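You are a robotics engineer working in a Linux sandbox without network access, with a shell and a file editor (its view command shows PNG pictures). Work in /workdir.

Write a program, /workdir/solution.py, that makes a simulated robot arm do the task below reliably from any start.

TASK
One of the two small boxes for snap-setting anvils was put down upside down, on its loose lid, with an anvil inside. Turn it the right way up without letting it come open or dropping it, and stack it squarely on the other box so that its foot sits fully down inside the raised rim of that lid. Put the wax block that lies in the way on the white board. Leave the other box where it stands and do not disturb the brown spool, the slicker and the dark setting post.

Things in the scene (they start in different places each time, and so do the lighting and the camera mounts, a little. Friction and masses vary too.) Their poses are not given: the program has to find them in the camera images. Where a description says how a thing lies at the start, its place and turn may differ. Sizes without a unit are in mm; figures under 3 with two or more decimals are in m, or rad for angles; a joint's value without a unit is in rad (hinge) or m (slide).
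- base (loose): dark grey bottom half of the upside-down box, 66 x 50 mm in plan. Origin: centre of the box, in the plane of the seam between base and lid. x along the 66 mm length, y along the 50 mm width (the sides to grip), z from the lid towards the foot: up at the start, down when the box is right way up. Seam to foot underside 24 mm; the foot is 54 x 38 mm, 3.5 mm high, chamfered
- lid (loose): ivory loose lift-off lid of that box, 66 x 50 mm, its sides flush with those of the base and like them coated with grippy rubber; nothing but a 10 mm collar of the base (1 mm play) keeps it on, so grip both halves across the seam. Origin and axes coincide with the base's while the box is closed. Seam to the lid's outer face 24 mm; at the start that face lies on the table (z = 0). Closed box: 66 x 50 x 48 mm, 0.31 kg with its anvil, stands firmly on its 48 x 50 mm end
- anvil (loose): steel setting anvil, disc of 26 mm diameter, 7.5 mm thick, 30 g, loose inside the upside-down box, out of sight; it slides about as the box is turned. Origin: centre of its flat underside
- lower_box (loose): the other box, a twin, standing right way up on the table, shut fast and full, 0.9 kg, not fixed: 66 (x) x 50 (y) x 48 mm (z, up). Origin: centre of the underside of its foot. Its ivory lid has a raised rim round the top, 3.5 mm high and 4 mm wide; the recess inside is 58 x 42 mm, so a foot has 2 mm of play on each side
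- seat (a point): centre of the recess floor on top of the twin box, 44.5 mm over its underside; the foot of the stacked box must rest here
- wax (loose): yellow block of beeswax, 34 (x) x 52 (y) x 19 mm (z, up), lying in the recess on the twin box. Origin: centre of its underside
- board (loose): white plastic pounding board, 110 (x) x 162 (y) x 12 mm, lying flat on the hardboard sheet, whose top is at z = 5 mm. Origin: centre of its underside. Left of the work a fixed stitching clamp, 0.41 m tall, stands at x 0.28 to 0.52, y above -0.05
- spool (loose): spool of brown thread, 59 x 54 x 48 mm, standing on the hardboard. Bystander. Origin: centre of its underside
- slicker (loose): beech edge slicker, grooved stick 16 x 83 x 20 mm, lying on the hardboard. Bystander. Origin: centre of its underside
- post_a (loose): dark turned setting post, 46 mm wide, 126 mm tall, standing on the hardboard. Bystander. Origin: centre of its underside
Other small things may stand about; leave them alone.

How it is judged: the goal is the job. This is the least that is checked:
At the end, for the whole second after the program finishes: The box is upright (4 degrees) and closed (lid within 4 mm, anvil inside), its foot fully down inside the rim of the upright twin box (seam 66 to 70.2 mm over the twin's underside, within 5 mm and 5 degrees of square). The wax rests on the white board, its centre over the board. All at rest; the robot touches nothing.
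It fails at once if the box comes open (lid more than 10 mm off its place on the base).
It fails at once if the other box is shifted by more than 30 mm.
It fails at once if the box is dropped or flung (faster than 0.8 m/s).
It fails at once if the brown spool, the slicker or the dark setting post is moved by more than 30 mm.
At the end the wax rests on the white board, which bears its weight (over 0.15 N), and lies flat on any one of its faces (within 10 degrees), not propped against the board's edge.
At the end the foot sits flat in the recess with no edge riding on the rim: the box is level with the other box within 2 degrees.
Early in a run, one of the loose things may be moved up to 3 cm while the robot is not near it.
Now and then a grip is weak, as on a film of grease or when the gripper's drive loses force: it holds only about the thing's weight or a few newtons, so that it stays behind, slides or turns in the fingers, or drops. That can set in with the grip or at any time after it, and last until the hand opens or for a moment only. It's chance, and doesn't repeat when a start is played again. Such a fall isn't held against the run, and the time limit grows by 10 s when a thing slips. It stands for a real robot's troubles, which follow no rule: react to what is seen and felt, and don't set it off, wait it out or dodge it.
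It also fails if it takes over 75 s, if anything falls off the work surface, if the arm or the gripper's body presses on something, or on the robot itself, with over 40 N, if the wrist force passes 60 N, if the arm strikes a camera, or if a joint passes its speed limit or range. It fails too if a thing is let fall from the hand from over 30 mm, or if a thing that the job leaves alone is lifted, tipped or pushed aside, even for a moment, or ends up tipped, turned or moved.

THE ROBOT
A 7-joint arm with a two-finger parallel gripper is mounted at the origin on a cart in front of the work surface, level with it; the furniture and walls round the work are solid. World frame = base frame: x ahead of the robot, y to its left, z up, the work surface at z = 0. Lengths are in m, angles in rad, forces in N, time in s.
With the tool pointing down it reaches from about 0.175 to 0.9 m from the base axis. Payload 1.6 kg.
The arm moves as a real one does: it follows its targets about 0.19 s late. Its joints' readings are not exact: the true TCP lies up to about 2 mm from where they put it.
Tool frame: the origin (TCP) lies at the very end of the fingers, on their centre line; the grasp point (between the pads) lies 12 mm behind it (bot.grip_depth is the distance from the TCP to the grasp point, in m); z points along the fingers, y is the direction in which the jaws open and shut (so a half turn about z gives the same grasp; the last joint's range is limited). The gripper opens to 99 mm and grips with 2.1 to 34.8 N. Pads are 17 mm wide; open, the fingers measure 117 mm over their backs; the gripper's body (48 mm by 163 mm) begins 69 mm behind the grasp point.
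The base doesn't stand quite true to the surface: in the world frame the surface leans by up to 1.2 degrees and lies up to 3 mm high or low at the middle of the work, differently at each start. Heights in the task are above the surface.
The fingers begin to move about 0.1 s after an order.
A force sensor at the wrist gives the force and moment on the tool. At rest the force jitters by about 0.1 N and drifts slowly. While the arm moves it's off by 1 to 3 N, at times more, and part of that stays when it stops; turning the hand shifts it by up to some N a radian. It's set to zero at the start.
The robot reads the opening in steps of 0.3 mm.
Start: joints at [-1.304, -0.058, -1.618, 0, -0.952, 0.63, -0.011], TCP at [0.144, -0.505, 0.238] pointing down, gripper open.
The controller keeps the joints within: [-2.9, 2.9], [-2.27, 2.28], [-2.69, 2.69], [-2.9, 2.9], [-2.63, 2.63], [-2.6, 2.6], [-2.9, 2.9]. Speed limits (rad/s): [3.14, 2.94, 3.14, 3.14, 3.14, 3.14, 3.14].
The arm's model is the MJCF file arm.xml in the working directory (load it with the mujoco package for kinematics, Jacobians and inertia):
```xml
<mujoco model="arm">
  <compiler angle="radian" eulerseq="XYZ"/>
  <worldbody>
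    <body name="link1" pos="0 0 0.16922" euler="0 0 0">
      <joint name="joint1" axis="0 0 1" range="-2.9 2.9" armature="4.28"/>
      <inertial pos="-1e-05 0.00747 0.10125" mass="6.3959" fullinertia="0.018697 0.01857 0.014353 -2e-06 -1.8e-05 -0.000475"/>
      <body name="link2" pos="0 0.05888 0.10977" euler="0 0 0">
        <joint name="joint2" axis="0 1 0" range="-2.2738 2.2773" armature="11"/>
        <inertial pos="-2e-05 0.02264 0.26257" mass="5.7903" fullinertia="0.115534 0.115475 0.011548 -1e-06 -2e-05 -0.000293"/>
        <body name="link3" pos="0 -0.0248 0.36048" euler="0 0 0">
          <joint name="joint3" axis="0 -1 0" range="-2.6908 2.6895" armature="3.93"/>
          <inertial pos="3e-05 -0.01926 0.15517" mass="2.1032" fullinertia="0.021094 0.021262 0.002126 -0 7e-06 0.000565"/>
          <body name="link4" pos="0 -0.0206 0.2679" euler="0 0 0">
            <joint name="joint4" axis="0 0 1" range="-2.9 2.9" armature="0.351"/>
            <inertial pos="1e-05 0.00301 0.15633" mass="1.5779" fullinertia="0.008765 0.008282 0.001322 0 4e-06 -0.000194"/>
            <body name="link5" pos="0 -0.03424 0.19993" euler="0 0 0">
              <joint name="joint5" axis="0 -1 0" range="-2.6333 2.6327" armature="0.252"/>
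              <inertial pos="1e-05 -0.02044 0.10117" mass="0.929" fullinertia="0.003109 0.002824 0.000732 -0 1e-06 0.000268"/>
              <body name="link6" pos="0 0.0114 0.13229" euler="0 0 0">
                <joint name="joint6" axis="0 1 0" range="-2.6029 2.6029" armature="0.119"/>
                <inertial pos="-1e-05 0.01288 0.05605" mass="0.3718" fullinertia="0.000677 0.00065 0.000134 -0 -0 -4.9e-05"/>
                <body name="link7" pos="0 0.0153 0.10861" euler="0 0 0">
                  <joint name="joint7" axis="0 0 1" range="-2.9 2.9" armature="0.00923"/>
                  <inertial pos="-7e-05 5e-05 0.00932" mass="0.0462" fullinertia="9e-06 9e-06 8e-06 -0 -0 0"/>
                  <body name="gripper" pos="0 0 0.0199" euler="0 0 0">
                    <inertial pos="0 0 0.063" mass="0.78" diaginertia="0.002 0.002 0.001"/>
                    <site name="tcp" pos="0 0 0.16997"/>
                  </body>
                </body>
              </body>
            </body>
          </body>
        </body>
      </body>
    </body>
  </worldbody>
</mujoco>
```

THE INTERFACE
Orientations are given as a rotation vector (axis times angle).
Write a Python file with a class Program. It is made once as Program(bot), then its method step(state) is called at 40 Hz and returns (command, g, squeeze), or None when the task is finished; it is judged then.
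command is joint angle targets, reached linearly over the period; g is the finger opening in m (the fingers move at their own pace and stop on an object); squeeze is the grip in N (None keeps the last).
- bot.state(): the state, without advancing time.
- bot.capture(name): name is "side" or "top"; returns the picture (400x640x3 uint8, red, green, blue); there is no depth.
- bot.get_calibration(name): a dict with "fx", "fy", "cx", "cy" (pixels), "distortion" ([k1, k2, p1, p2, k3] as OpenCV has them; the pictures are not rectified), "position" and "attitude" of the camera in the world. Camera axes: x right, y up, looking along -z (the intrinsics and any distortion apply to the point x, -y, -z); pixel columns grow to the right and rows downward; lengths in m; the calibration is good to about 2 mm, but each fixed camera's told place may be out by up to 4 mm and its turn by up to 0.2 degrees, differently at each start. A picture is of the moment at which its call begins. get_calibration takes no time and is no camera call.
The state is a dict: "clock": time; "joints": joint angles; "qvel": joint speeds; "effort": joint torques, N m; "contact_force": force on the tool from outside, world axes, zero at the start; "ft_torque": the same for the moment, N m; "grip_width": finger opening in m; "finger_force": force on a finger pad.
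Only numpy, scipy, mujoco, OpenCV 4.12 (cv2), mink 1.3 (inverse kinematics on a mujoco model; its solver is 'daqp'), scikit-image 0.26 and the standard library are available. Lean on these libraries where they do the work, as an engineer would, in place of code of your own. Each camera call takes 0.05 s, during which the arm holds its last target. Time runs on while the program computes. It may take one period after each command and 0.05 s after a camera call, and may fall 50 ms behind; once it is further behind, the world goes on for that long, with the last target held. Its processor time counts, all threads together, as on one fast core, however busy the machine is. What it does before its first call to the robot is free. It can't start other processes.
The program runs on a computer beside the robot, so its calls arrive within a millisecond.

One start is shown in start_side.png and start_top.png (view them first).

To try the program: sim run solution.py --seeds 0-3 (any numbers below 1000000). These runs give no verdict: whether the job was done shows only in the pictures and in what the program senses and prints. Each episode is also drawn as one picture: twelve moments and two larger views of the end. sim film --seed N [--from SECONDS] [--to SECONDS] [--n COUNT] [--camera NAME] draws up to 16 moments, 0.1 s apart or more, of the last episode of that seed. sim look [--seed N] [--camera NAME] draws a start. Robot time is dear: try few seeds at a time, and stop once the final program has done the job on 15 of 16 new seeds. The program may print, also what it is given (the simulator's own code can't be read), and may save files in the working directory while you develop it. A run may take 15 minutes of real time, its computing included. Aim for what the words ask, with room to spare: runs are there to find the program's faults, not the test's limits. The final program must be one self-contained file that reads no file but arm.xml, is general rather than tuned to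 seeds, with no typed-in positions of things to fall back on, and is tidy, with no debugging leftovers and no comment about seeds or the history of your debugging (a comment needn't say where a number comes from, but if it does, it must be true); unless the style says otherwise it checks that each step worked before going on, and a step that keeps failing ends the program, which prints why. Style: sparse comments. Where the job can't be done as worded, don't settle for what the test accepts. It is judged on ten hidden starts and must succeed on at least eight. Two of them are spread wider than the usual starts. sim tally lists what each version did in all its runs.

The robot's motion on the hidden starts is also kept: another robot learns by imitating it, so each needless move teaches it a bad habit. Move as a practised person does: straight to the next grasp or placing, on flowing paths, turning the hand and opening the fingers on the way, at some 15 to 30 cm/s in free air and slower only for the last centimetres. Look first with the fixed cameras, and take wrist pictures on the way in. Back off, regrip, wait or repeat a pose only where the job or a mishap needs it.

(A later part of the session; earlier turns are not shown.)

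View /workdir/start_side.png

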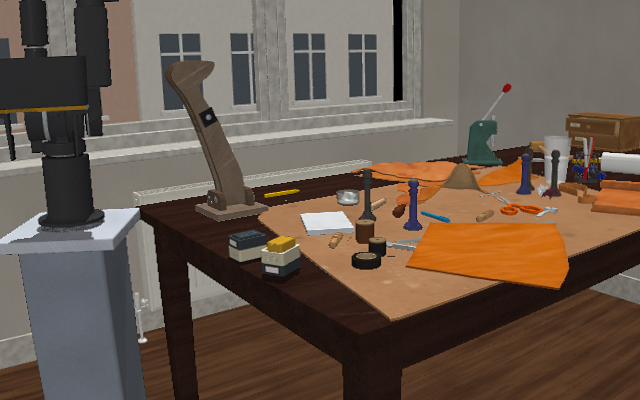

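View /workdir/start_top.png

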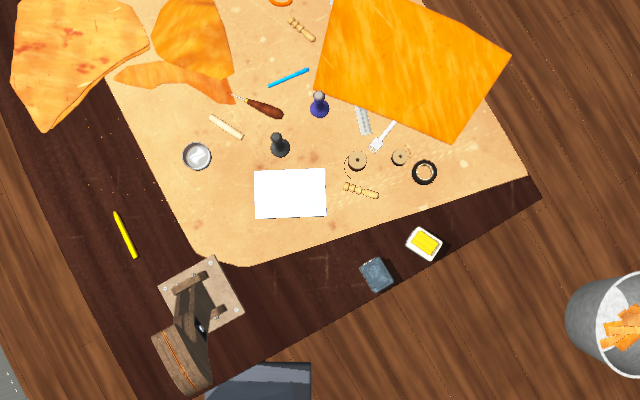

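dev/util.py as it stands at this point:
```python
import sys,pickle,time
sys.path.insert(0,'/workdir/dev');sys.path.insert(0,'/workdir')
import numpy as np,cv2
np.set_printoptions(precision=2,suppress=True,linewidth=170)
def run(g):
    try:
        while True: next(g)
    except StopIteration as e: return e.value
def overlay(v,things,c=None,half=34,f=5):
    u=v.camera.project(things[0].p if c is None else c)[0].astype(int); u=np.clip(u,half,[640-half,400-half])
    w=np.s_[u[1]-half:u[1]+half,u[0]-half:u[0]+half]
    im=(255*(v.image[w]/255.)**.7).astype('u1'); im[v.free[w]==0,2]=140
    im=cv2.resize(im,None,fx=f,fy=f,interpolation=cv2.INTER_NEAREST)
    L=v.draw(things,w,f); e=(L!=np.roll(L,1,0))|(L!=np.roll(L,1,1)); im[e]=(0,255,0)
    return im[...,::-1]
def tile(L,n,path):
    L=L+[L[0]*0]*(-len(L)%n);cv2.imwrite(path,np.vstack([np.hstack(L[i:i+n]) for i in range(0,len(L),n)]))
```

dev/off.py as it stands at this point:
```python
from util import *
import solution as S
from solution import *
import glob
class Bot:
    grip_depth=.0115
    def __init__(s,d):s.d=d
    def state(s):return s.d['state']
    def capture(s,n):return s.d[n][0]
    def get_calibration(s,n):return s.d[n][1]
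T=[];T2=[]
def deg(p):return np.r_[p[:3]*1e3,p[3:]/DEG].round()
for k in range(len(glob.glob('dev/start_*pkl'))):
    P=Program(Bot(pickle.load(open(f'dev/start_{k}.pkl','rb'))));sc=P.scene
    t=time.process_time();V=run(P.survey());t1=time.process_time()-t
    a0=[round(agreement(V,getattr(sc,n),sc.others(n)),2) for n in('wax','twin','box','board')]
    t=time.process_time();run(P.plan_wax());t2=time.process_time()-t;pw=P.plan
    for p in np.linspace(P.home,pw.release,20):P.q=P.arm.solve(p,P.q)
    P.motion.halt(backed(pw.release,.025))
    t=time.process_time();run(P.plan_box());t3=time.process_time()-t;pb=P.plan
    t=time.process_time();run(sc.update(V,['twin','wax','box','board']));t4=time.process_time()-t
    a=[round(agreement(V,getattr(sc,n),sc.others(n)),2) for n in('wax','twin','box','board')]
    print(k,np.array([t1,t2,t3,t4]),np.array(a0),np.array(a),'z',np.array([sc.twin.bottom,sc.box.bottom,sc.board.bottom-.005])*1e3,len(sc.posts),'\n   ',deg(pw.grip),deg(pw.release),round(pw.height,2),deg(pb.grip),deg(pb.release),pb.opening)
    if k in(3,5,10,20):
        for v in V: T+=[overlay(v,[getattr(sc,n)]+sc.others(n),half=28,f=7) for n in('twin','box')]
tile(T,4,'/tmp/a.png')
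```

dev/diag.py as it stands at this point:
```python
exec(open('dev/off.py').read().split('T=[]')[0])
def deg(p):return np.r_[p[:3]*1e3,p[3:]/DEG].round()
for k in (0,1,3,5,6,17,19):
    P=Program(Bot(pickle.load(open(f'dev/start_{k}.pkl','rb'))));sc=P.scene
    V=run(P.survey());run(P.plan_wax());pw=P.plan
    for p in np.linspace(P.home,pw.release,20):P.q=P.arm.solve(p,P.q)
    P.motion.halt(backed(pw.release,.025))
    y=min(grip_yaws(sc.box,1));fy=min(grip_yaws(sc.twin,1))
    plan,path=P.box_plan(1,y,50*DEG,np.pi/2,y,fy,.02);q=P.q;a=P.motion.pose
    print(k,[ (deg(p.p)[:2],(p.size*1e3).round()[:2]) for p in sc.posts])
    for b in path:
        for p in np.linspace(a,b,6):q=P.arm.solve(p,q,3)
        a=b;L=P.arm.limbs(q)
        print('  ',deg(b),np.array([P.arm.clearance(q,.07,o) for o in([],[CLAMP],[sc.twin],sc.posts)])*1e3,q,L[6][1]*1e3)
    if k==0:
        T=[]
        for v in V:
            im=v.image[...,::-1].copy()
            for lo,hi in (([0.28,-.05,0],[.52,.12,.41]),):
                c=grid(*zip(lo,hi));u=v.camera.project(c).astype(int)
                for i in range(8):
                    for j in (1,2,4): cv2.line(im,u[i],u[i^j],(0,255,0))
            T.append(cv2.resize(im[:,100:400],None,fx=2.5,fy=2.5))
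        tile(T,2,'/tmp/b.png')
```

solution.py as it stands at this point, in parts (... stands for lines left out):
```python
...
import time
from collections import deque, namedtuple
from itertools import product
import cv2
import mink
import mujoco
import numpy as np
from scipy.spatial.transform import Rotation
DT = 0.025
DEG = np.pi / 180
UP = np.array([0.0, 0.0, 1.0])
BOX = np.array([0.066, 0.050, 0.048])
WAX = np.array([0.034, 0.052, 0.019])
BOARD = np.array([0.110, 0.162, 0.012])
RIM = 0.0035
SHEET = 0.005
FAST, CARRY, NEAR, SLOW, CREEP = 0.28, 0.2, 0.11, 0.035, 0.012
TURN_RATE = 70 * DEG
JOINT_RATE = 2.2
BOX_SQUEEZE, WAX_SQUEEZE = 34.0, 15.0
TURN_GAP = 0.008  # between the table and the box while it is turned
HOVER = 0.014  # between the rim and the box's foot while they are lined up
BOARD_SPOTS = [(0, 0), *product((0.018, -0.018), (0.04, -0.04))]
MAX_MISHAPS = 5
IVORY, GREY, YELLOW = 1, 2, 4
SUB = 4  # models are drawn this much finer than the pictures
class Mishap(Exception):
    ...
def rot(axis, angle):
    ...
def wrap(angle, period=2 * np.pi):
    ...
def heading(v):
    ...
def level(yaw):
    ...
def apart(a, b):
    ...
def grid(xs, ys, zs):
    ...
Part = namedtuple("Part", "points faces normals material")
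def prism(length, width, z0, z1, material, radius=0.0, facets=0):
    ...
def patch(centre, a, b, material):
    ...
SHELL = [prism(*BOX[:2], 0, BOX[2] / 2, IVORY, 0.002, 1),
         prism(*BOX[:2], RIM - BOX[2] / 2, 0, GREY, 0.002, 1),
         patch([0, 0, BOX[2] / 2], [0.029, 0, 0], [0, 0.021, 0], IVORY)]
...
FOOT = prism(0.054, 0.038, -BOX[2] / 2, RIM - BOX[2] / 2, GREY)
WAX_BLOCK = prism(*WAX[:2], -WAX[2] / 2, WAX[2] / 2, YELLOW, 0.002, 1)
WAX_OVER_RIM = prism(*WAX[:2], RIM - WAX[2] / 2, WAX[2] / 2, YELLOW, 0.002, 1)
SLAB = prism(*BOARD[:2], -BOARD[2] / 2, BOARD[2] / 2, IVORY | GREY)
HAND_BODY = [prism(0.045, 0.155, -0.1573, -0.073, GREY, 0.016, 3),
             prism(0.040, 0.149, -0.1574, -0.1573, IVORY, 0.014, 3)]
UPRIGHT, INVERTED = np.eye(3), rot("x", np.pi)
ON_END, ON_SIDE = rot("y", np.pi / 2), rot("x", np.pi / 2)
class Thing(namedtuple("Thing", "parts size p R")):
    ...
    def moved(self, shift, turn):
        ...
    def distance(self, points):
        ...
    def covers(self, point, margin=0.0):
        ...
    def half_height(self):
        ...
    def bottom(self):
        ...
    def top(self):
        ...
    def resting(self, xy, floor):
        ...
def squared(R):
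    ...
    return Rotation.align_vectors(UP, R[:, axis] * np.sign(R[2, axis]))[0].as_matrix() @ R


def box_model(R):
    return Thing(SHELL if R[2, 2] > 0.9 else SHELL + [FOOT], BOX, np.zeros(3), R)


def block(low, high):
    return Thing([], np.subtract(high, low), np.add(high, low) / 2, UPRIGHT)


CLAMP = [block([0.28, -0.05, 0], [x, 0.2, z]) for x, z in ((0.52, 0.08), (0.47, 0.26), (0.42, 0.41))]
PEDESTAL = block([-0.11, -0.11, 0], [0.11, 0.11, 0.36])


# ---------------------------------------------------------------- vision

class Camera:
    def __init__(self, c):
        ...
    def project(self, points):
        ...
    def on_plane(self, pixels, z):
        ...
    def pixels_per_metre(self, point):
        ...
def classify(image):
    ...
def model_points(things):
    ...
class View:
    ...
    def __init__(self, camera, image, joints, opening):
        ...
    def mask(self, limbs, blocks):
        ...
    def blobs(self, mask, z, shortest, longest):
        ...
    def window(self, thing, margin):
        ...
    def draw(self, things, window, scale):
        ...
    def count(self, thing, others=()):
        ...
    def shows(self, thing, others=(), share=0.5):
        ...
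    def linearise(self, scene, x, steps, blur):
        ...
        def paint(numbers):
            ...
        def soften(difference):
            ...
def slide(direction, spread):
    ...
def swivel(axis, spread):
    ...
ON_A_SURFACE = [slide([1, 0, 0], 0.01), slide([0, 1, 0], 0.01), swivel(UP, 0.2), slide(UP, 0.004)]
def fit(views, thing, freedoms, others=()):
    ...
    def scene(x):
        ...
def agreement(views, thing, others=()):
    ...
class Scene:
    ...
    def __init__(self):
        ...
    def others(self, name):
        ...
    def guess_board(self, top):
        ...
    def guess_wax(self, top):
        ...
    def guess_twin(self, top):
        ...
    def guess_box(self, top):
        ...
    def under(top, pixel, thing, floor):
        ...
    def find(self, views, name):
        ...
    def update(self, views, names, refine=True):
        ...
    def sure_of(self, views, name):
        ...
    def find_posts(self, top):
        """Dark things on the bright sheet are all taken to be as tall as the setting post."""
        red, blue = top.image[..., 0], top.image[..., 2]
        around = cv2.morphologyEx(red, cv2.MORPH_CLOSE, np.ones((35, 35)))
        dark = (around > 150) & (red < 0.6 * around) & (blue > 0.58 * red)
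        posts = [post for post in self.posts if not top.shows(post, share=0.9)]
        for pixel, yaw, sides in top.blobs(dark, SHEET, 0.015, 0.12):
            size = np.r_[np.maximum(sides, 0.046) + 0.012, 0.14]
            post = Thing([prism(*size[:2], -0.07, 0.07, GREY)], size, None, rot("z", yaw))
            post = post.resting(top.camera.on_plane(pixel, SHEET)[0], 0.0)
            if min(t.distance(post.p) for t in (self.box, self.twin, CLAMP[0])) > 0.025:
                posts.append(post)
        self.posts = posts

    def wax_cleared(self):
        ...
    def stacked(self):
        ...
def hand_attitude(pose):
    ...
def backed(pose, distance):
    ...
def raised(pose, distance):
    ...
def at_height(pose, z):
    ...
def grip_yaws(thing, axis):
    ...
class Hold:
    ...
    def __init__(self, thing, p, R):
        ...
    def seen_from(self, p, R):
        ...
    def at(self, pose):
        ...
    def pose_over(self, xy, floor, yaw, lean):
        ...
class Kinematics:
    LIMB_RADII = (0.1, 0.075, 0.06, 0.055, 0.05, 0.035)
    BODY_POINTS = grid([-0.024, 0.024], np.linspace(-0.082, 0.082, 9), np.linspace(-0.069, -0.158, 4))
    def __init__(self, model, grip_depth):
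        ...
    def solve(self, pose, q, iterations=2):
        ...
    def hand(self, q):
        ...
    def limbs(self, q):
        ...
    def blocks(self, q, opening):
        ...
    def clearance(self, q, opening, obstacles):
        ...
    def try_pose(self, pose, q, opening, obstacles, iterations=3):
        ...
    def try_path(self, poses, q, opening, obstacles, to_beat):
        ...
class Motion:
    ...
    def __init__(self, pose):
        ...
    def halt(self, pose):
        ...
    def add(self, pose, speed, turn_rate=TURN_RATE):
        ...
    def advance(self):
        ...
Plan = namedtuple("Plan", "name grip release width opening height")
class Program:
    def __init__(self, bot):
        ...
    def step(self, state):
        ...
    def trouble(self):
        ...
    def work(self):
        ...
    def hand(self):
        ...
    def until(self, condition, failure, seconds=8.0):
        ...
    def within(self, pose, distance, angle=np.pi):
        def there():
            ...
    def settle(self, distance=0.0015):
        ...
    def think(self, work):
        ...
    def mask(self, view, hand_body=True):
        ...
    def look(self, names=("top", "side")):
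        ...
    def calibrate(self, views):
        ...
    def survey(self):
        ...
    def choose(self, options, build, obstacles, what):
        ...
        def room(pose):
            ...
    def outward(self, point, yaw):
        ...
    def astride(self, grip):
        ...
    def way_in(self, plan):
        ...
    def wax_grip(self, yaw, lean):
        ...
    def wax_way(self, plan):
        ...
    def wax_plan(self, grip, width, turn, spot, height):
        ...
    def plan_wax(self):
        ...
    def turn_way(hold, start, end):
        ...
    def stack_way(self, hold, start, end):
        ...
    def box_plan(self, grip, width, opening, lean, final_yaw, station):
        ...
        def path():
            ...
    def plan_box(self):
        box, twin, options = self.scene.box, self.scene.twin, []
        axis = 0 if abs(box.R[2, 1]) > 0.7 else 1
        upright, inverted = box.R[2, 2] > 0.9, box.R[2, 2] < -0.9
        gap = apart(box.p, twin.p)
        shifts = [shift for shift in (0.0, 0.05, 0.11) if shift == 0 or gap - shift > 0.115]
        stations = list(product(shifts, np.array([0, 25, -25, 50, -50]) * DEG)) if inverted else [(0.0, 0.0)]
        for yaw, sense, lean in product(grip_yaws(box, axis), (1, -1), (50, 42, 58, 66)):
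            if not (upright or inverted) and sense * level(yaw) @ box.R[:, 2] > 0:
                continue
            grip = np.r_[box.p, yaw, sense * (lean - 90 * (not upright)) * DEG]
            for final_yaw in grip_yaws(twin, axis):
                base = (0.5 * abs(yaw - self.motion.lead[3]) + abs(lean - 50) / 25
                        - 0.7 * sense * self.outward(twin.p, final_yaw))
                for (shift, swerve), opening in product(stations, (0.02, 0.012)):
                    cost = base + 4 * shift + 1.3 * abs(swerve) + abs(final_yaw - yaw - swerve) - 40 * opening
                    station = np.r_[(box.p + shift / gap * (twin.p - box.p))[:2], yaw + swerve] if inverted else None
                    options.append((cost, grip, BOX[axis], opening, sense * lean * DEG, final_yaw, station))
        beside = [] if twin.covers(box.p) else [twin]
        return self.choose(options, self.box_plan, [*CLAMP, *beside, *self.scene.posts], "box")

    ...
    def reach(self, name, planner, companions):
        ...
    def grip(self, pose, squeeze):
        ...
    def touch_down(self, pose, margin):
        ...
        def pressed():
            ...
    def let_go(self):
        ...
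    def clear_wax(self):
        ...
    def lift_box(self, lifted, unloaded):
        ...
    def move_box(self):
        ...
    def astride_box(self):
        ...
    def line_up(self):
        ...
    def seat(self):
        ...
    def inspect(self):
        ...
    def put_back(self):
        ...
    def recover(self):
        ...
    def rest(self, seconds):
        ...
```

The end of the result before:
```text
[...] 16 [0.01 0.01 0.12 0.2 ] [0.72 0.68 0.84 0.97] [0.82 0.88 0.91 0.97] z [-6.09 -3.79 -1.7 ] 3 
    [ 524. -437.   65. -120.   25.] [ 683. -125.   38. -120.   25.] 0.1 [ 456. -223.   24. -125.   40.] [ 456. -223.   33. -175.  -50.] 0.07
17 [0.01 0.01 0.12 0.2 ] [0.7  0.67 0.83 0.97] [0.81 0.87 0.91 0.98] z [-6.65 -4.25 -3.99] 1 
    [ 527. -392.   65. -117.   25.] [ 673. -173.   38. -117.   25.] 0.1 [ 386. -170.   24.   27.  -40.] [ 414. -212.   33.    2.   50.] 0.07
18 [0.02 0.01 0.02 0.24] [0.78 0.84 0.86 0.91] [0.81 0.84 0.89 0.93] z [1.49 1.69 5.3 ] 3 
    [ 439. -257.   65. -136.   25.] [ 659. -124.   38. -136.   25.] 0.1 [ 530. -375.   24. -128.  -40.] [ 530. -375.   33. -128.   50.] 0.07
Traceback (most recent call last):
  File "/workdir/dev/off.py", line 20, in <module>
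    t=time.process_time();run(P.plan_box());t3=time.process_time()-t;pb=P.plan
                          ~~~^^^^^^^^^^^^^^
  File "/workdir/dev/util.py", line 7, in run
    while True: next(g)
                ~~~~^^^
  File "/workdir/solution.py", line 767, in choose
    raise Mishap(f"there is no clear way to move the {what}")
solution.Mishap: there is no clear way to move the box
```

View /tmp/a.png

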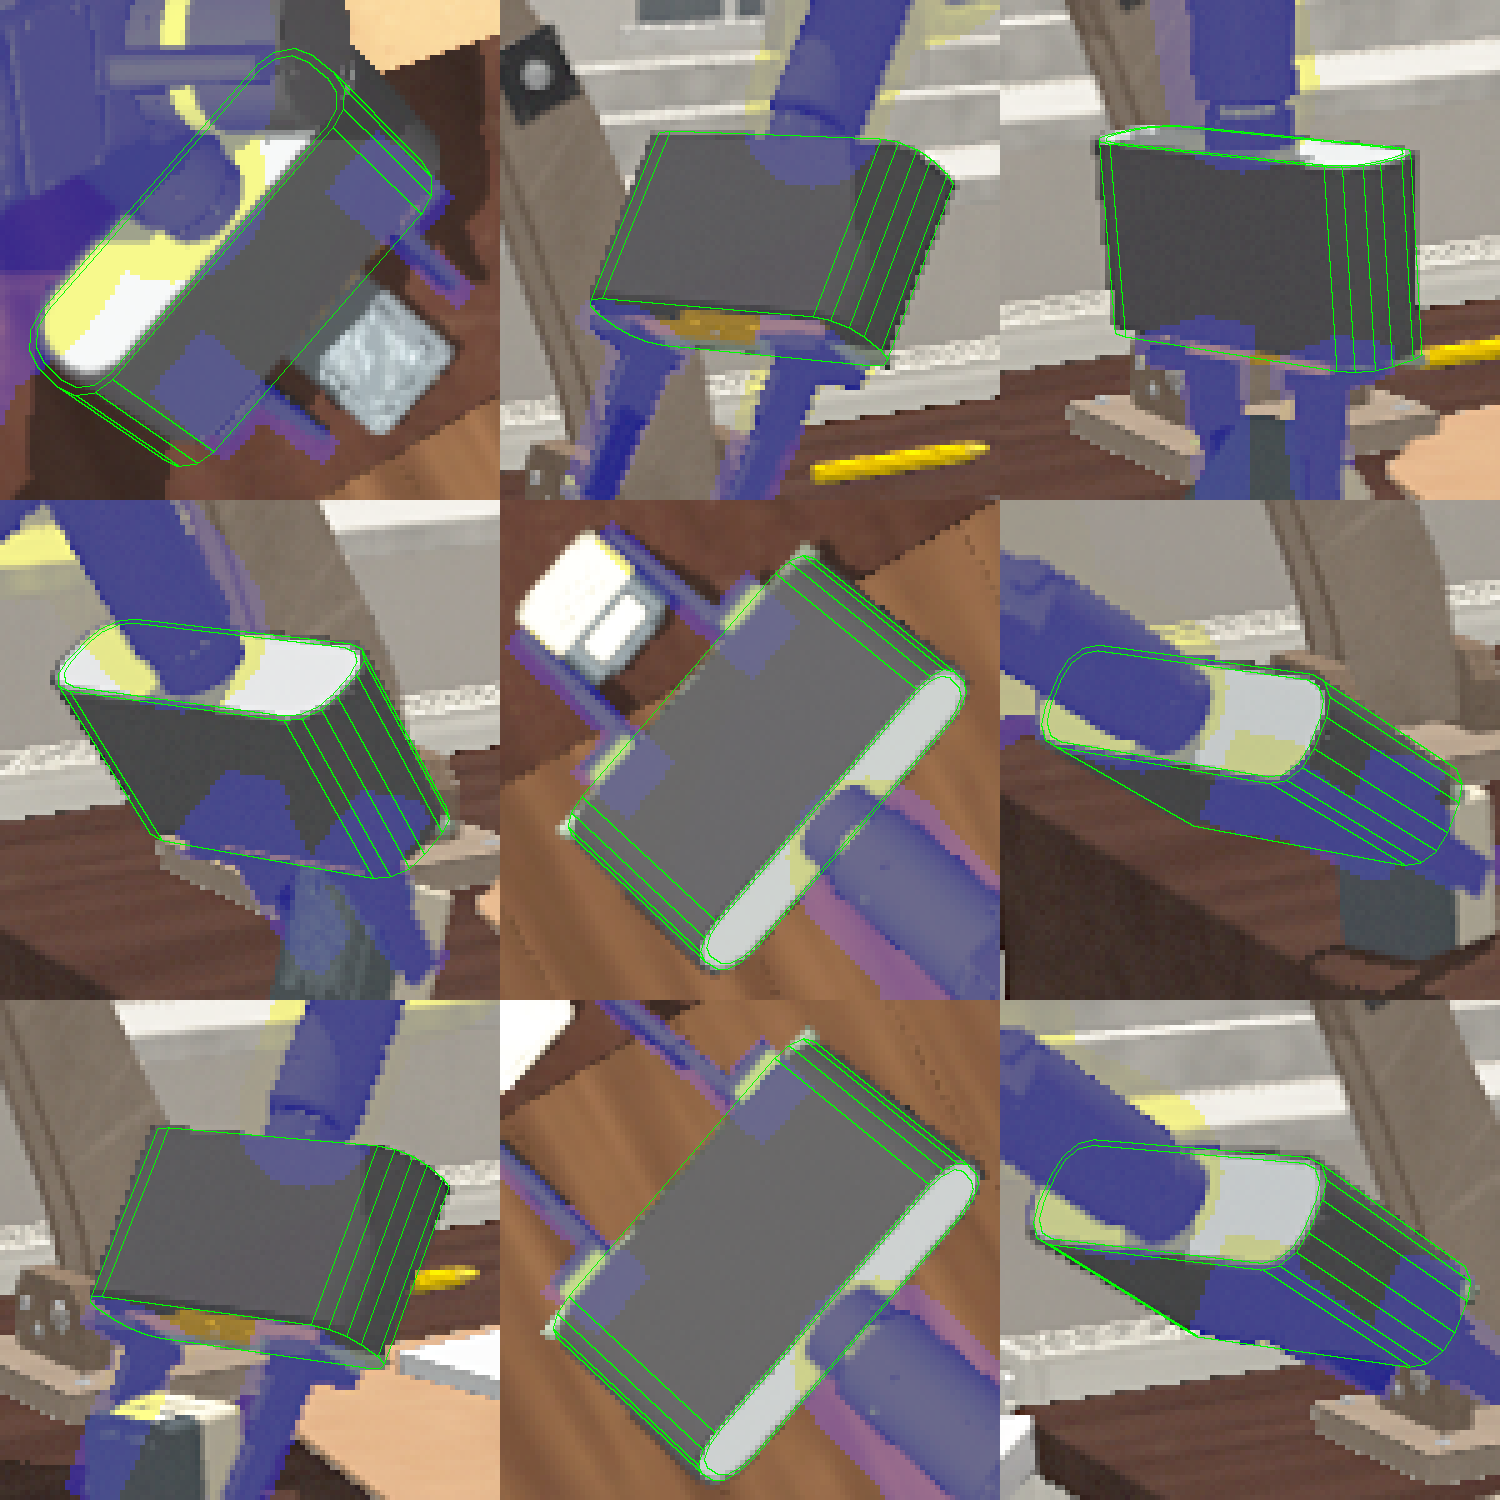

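```bash
cd /workdir; cat > dev/clamp.py <<'E'
from util import *
from solution import *
T=[]
def cl(u0,u1,v0,v1,z0,z1):
    R=rot('z',29*DEG);b=block([u0,v0,z0],[u1,v1,z1]);return b._replace(p=R@b.p,R=R)
d=pickle.load(open('dev/start_0.pkl','rb'));c=Camera(d['top'][1])
print(c.on_plane([(158,340),(178,330),(220,384)],.39)@rot('z',29*DEG)*1e3,c.on_plane([(161,288),(215,259),(249,316),(214,334)],.015)@rot('z',29*DEG)*1e3)
B=[cl(.33,.475,-.25,-.095,0,.03),cl(.335,.465,-.215,-.13,0,.085),cl(.3,.435,-.205,-.135,.085,.22),cl(.225,.385,-.205,-.135,.22,.41)]
for k in (0,19):
  d=pickle.load(open(f'dev/start_{k}.pkl','rb'))
  for n in('top','side'):
    im=cv2.resize(d[n][0][:,100:300,::-1],None,fx=2.5,fy=2.5);cam=Camera(d[n][1])
    for b in B:
        u=((cam.project(grid(*[(-s/2,s/2) for s in b.size])@b.R.T+b.p)-[100,0]+.5)*2.5).astype(int)
        for i in range(8):
            for j in (1,2,4): cv2.line(im,u[i],u[i^j],(0,255,0))
    T.append(im)
tile(T,4,'/tmp/b.png')
K=Kinematics(mujoco.MjModel.from_xml_path('arm.xml'),.0115)
for j5,j6 in((-.95,.63),(-1.3,.3),(-1.6,0),(-2,-.4),(-.5,1.1),(0,1.6)):
    q0=np.array([-.5,0,-1.6,0,j5,j6,1.5]);K.posture.set_target(q0);o=[]
    for x,y,yaw in((452,-273,-131),(529,-429,-107),(489,-267,-152),(421,-178,-125),(386,-170,-153),(475,-146,-139),(420,-223,-117),(513,-372,-116),(460,-230,-95)):
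        q=q0;m=1
        for l in np.linspace(0,-40,6): q,c=K.try_pose(np.array([x/1e3,y/1e3,.024,yaw*DEG,l*DEG]),q,.07,B,8);m=min(m,c)
        o.append(m*1e3)
    print(j5,j6,np.round(o),q)
E
python dev/clamp.py
```

View /tmp/b.png

```text
[[ 360.96 -136.87  390.  ]
 [ 360.01 -175.11  390.  ]
 [ 250.22 -194.29  390.  ]] [[ 471.05  -81.93   15.  ]
 [ 470.14 -223.77   15.  ]
 [ 321.14 -231.07   15.  ]
 [ 322.63 -141.36   15.  ]]
-0.95 0.63 [  6.  40.  33. -36.  -9.  -4. -55.  28. -67.] [ 0.02  0.17 -2.05 -0.78 -0.75  0.4   2.09]
-1.3 0.3 [  5.  36.  29. -27.   2.  -3. -29.  30. -48.] [ 0.06  0.27 -1.94 -0.76 -1.09  0.09  2.11]
-1.6 0 [  8.  34.  22. -15.  -3.   5. -36.  22. -45.] [ 0.07  0.38 -1.84 -0.76 -1.38 -0.2   2.13]
-2 -0.4 [ -4.  20.  -7. -25.  -2. -17. -40.  16. -42.] [ 0.08  0.52 -1.72 -0.76 -1.75 -0.59  2.15]
-0.5 1.1 [ -2.  38.  34. -67. -23. -33. -58.  20. -79.] [-0.06  0.09 -2.17 -0.82 -0.28  0.8   2.08]
0 1.6 [-14.  41.  23. -61. -43. -49. -49.  19. -65.] [-0.17  0.08 -2.25 -0.89  0.24  1.21  2.08]
```

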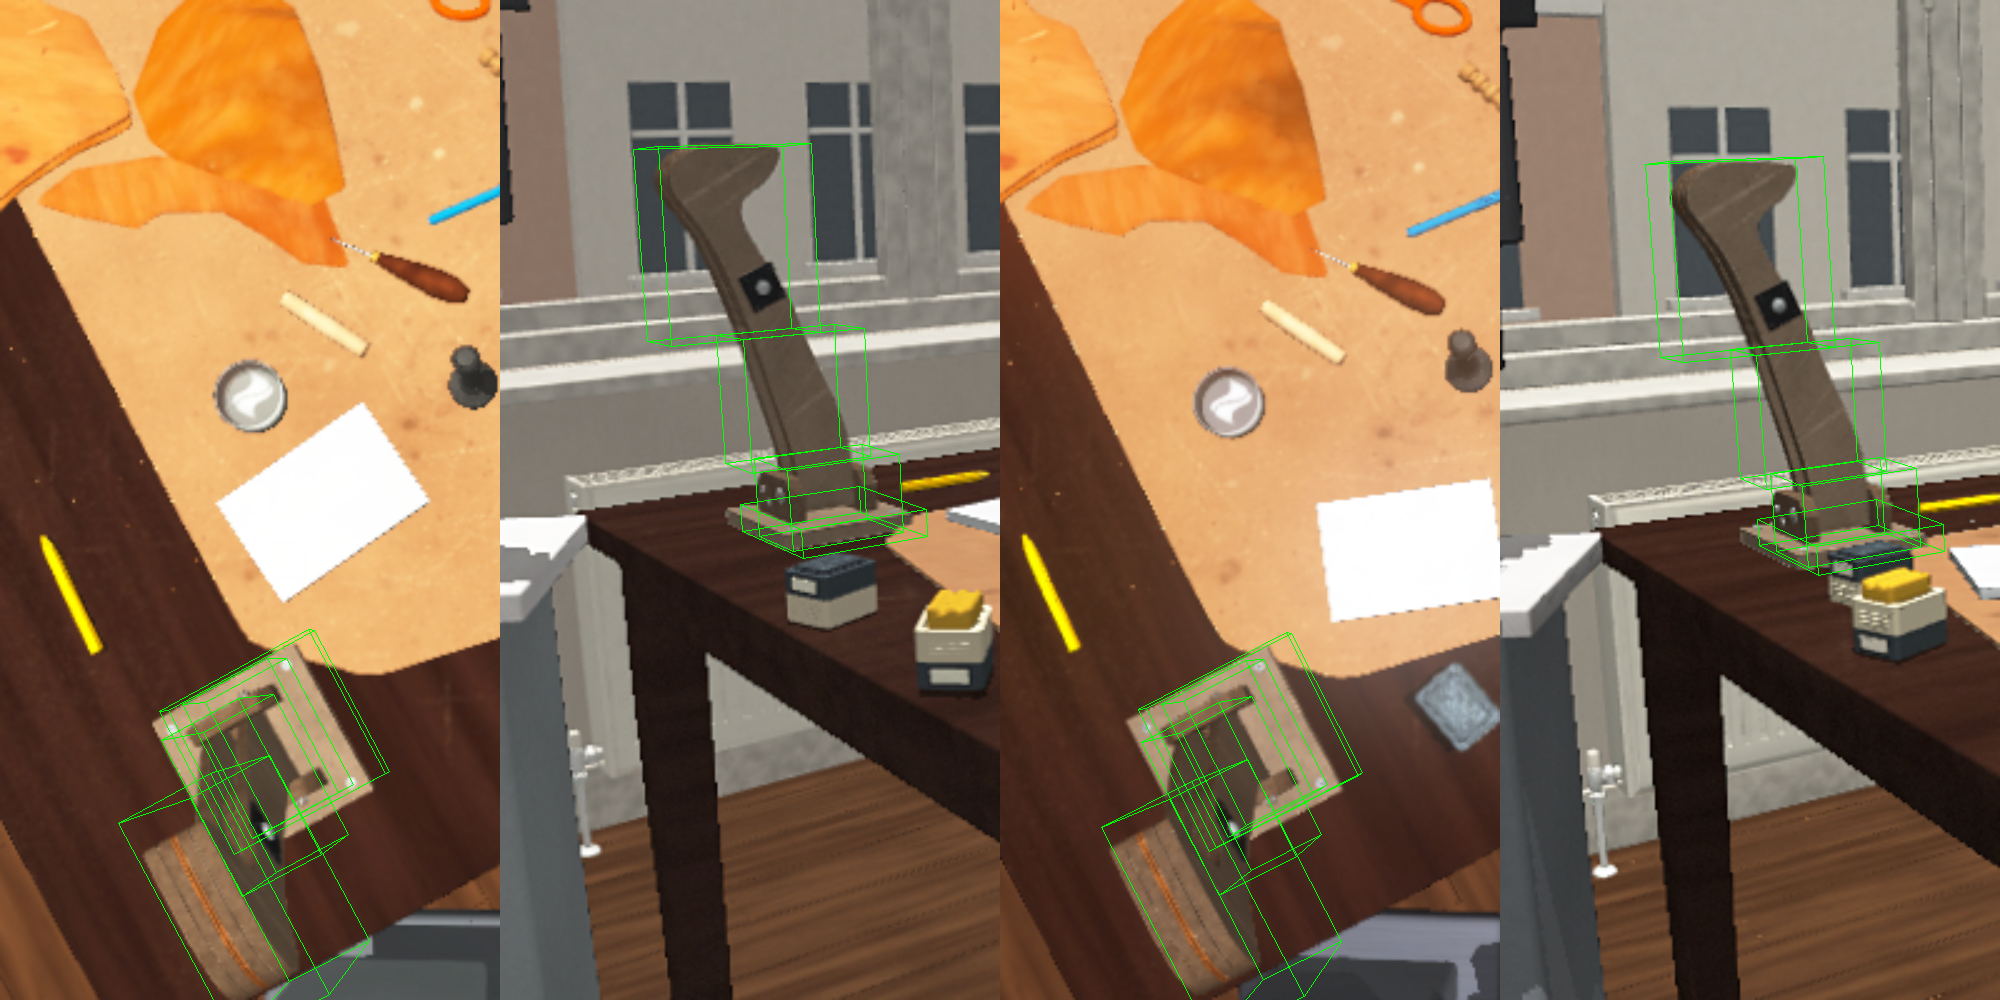

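```bash
cd /workdir; python - <<'E'
s=open('solution.py').read()
def rep(a,b):
    global s
    assert a in s,a
    s=s.replace(a,b)
def cut(a,b,new):
    global s
    s=s[:s.index(a)]+new+s[s.index(b):]
cut("def block(","PEDESTAL =",'''def block(xs, ys, zs, yaw=0.0):
    spans, R = np.array([xs, ys, zs]), rot("z", yaw)
    return Thing([], np.ptp(spans, axis=1), R @ spans.mean(1), R)


# Keep-out zones round the fixed stitching clamp (foot, stem, head) and the arm's own base.
CLAMP = [block((0.32, 0.48), (-0.24, -0.08), (0, 0.08), 29 * DEG),
         block((0.28, 0.44), (-0.21, -0.13), (0, 0.27), 29 * DEG),
         block((0.22, 0.385), (-0.21, -0.13), (0.27, 0.415), 29 * DEG)]
''')
rep("block([-0.11, -0.11, 0], [0.11, 0.11, 0.36])","block((-0.11, 0.11), (-0.11, 0.11), (0, 0.36))")
rep("(50, 42, 58, 66)","(50, 42, 58, 34, 64, 26)")
rep("min(t.distance(post.p) for t in (self.box, self.twin, CLAMP[0]))","min(t.distance(post.p) for t in (self.box, self.twin, *CLAMP))")
open('solution.py','w').write(s)
E
python dev/off.py | tail -22; cat > dev/wide.py <<'E'
exec(open('dev/off.py').read().split('T=[]')[0])
def deg(p):return np.r_[p[:3]*1e3,p[3:]/DEG].round()
rng=np.random.default_rng(0);d=pickle.load(open('dev/start_0.pkl','rb'));fail=0;ts=[];inw=0
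for k in range(120):
    P=Program(Bot(d));sc=P.scene
    def spot():
        y=rng.uniform(-.49,-.12);lo=.375+(-.17-y)*.5;return np.array([rng.uniform(lo,max(lo+.01,.5+(-.15-y)*.2)),y])
    while True:
        a,b=spot(),spot()
        if np.hypot(*(a-b))>.095:break
    ya,yb=rng.uniform(0,110,2)*DEG
    sc.box=box_model(rot('z',ya)@INVERTED).resting(a,0);sc.twin=box_model(rot('z',yb)).resting(b,0)
    sc.wax=Thing([WAX_OVER_RIM],WAX,None,rot('z',yb+np.pi/2)).resting(b,.0445)
    sc.board=Thing([SLAB],BOARD,None,rot('z',rng.uniform(-.5,.6))).resting([rng.uniform(.59,.73),rng.uniform(-.25,.02)],.005)
    an=rng.uniform(-1.8,1.5);sc.posts=[Thing([],np.array([.065,.058,.14]),None,UPRIGHT).resting(sc.board.p+.125*level(an),0)]
    if min(apart(sc.posts[0].p,t.p) for t in(sc.box,sc.twin))<.17: sc.posts=[]
    try:
        run(P.plan_wax());pw=P.plan
        for p in np.linspace(P.home,pw.release,20):P.q=P.arm.solve(p,P.q)
        P.motion.halt(backed(pw.release,.025))
        t=time.process_time();run(P.plan_box());ts.append(time.process_time()-t);pb=P.plan
        inw+=P.outward(sc.box.p,pb.release[3])*pb.release[4]<0
    except Mishap as m: fail+=1;print(k,m,a*1e3,b*1e3,ya/DEG,yb/DEG,sc.board.p*1e3,[p.p*1e3 for p in sc.posts])
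print(fail,inw,np.percentile(ts,[50,90,100]))
E
python dev/wide.py
```

View /tmp/a.png

```text
8 [0.02 0.01 0.13 0.17] [0.73 0.72 0.77 0.95] [0.73 0.69 0.8  0.95] z [ 6.84  2.08 -1.77] 3 
    [ 438. -182.   65. -106.   25.] [ 672.  -75.   38. -106.   25.] 0.1 [ 513. -372.   24.   64.   40.] [ 513. -372.   33.   64.  -50.] 0.07
9 [0.02 0.01 0.06 0.15] [0.73 0.74 0.78 0.96] [0.74 0.84 0.79 0.98] z [-0.46 -0.71 -3.96] 3 
    [ 503. -369.   65. -106.   25.] [ 636.  -91.   38. -106.   25.] 0.1 [ 420. -223.   24. -117.   48.] [ 445. -267.   33. -142.  -42.] 0.07
10 [0.01 0.01 0.03 0.22] [0.68 0.72 0.77 0.95] [0.73 0.84 0.87 0.97] z [5.81 7.2  5.14] 2 
    [ 513. -350.   65. -116.   25.] [ 640. -101.   38. -116.   25.] 0.1 [ 465. -243.   24. -134.  -32.] [ 465. -243.   33. -134.   58.] 0.07
11 [0.02 0.01 0.03 0.18] [0.77 0.8  0.89 0.96] [0.76 0.84 0.9  0.96] z [ 1.39 -0.27  0.26] 2 
    [ 546. -449.   65. -125.   25.] [ 699. -134.   38. -125.   25.] 0.1 [ 481. -282.   24. -149.  -40.] [ 481. -282.   33. -149.   50.] 0.07
12 [0.02 0.01 0.03 0.24] [0.74 0.77 0.85 0.96] [0.75 0.8  0.86 0.96] z [-0.96 -0.02 -1.99] 4 
    [ 468. -164.   65. -139.   25.] [ 608.  -47.   38. -139.   25.] 0.1 [ 509. -375.   24. -117.  -40.] [ 509. -375.   33. -117.   50.] 0.07
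13 [0.01 0.01 0.03 0.18] [0.74 0.75 0.82 0.97] [0.78 0.88 0.9  0.97] z [5.42 3.41 1.95] 2 
    [ 446. -170.   65. -123.   25.] [ 657.  -99.   38. -123.   25.] 0.1 [ 514. -369.   24. -116.  -40.] [ 514. -369.   33. -116.   50.] 0.07
14 [0.02 0.01 0.02 0.26] [0.71 0.68 0.86 0.91] [0.78 0.78 0.92 0.92] z [-3.74 -3.58 -4.64] 3 
    [ 496. -274.   65. -122.   25.] [ 673. -170.   38. -122.   25.] 0.1 [ 531. -408.   24. -116.  -40.] [ 531. -408.   33. -116.   50.] 0.07
15 [0.02 0.01 0.03 0.16] [0.76 0.82 0.82 0.96] [0.77 0.87 0.9  0.97] z [2.13 4.01 1.1 ] 2 
    [ 450. -190.   65.  -90.   25.] [ 630. -170.   38.  -90.   25.] 0.1 [ 529. -403.   24. -109.  -40.] [ 529. -403.   33. -109.   50.] 0.07
16 [0.02 0.01 0.1  0.19] [0.72 0.68 0.84 0.97] [0.82 0.88 0.91 0.97] z [-6.09 -3.79 -1.7 ] 3 
    [ 524. -437.   65. -120.   25.] [ 683. -125.   38. -120.   25.] 0.1 [ 456. -223.   24.   55.   26.] [ 456. -223.   33.   55.  -64.] 0.07
17 [0.02 0.01 0.04 0.19] [0.7  0.67 0.83 0.97] [0.81 0.87 0.91 0.98] z [-6.65 -4.25 -3.99] 1 
    [ 527. -392.   65. -117.   25.] [ 673. -173.   38. -117.   25.] 0.1 [ 386. -170.   24. -153.  -26.] [ 446. -262.   33. -128.   64.] 0.07
18 [0.02 0.01 0.02 0.23] [0.78 0.84 0.86 0.91] [0.81 0.84 0.89 0.93] z [1.49 1.69 5.3 ] 3 
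    [ 439. -257.   65. -136.   25.] [ 659. -124.   38. -136.   25.] 0.1 [ 530. -375.   24. -128.  -40.] [ 530. -375.   33. -128.   50.] 0.07
17 there is no clear way to move the box [ 367.06 -133.9 ] [ 508.36 -305.01] 19.49494145221247 42.68734049629712 [ 691.62 -226.3    11.  ] [array([ 801.55, -285.81,   70.  ])]
20 there is no clear way to move the box [ 556.53 -465.85] [ 488.9  -348.73] 109.34294483309827 85.9309552284016 [649.17 -13.07  11.  ] [array([ 656.32, -137.86,   70.  ])]
27 there is no clear way to move the box [ 387.87 -140.84] [ 442.41 -300.5 ] 17.97049002506518 97.17606069969182 [ 667.96 -189.94   11.  ] [array([ 792.85, -184.87,   70.  ])]
42 there is no clear way to move the box [ 496.35 -157.85] [ 474.82 -266.57] 91.5989634318254 71.75838622579232 [ 720.8  -131.28   11.  ] [array([812.03, -45.83,  70.  ])]
54 there is no clear way to move the box [ 365.52 -130.93] [ 447.38 -200.92] 14.286087725044808 40.26883395377244 [ 624.1  -170.52   11.  ] [array([ 738.53, -220.84,   70.  ])]
57 there is no clear way to move the box [ 390.23 -146.08] [ 488.06 -282.21] 94.42877700294628 51.33331936541709 [663.35   8.21  11.  ] [array([768.93,  75.12,  70.  ])]
58 there is no clear way to move the box [ 492.77 -152.52] [ 401.52 -193.17] 13.687145805778432 67.78659253267563 [ 643.92 -203.07   11.  ] [array([ 738.29, -121.1 ,   70.  ])]
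59 there is no clear way to move the box [ 393.9  -173.84] [ 475.08 -298.77] 86.901684977888 51.149153019302496 [669.25  14.13  11.  ] [array([783.63, -36.3 ,  70.  ])]
70 there is no clear way to move the box [ 486.97 -162.12] [ 499.7  -286.66] 49.65254085588897 88.15877008079548 [ 696.98 -184.35   11.  ] [array([ 678.5 , -307.98,   70.  ])]
93 there is no clear way to move the box [ 441.76 -290.19] [ 511.05 -361.53] 107.36631892114175 86.20168115596701 [ 617.51 -177.11   11.  ] []
106 there is no clear way to move the box [ 392.96 -131.22] [ 493.58 -245.62] 16.135705510052336 95.73781761732306 [723.88  -9.78  11.  ] [array([754.11, 111.51,  70.  ])]
111 there is no clear way to move the box [ 411.52 -121.29] [ 440.38 -238.96] 15.643966468906726 21.28880094739825 [686.36  17.22  11.  ] [array([ 695.49, -107.45,   70.  ])]
12 27 [0.03 0.17 0.92]
Traceback (most recent call last):
  File "/workdir/dev/off.py", line 20, in <module>
    t=time.process_time();run(P.plan_box());t3=time.process_time()-t;pb=P.plan
                          ~~~^^^^^^^^^^^^^^
  File "/workdir/dev/util.py", line 7, in run
    while True: next(g)
                ~~~~^^^
  File "/workdir/solution.py", line 771, in choose
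    raise Mishap(f"there is no clear way to move the {what}")
solution.Mishap: there is no clear way to move the box
```

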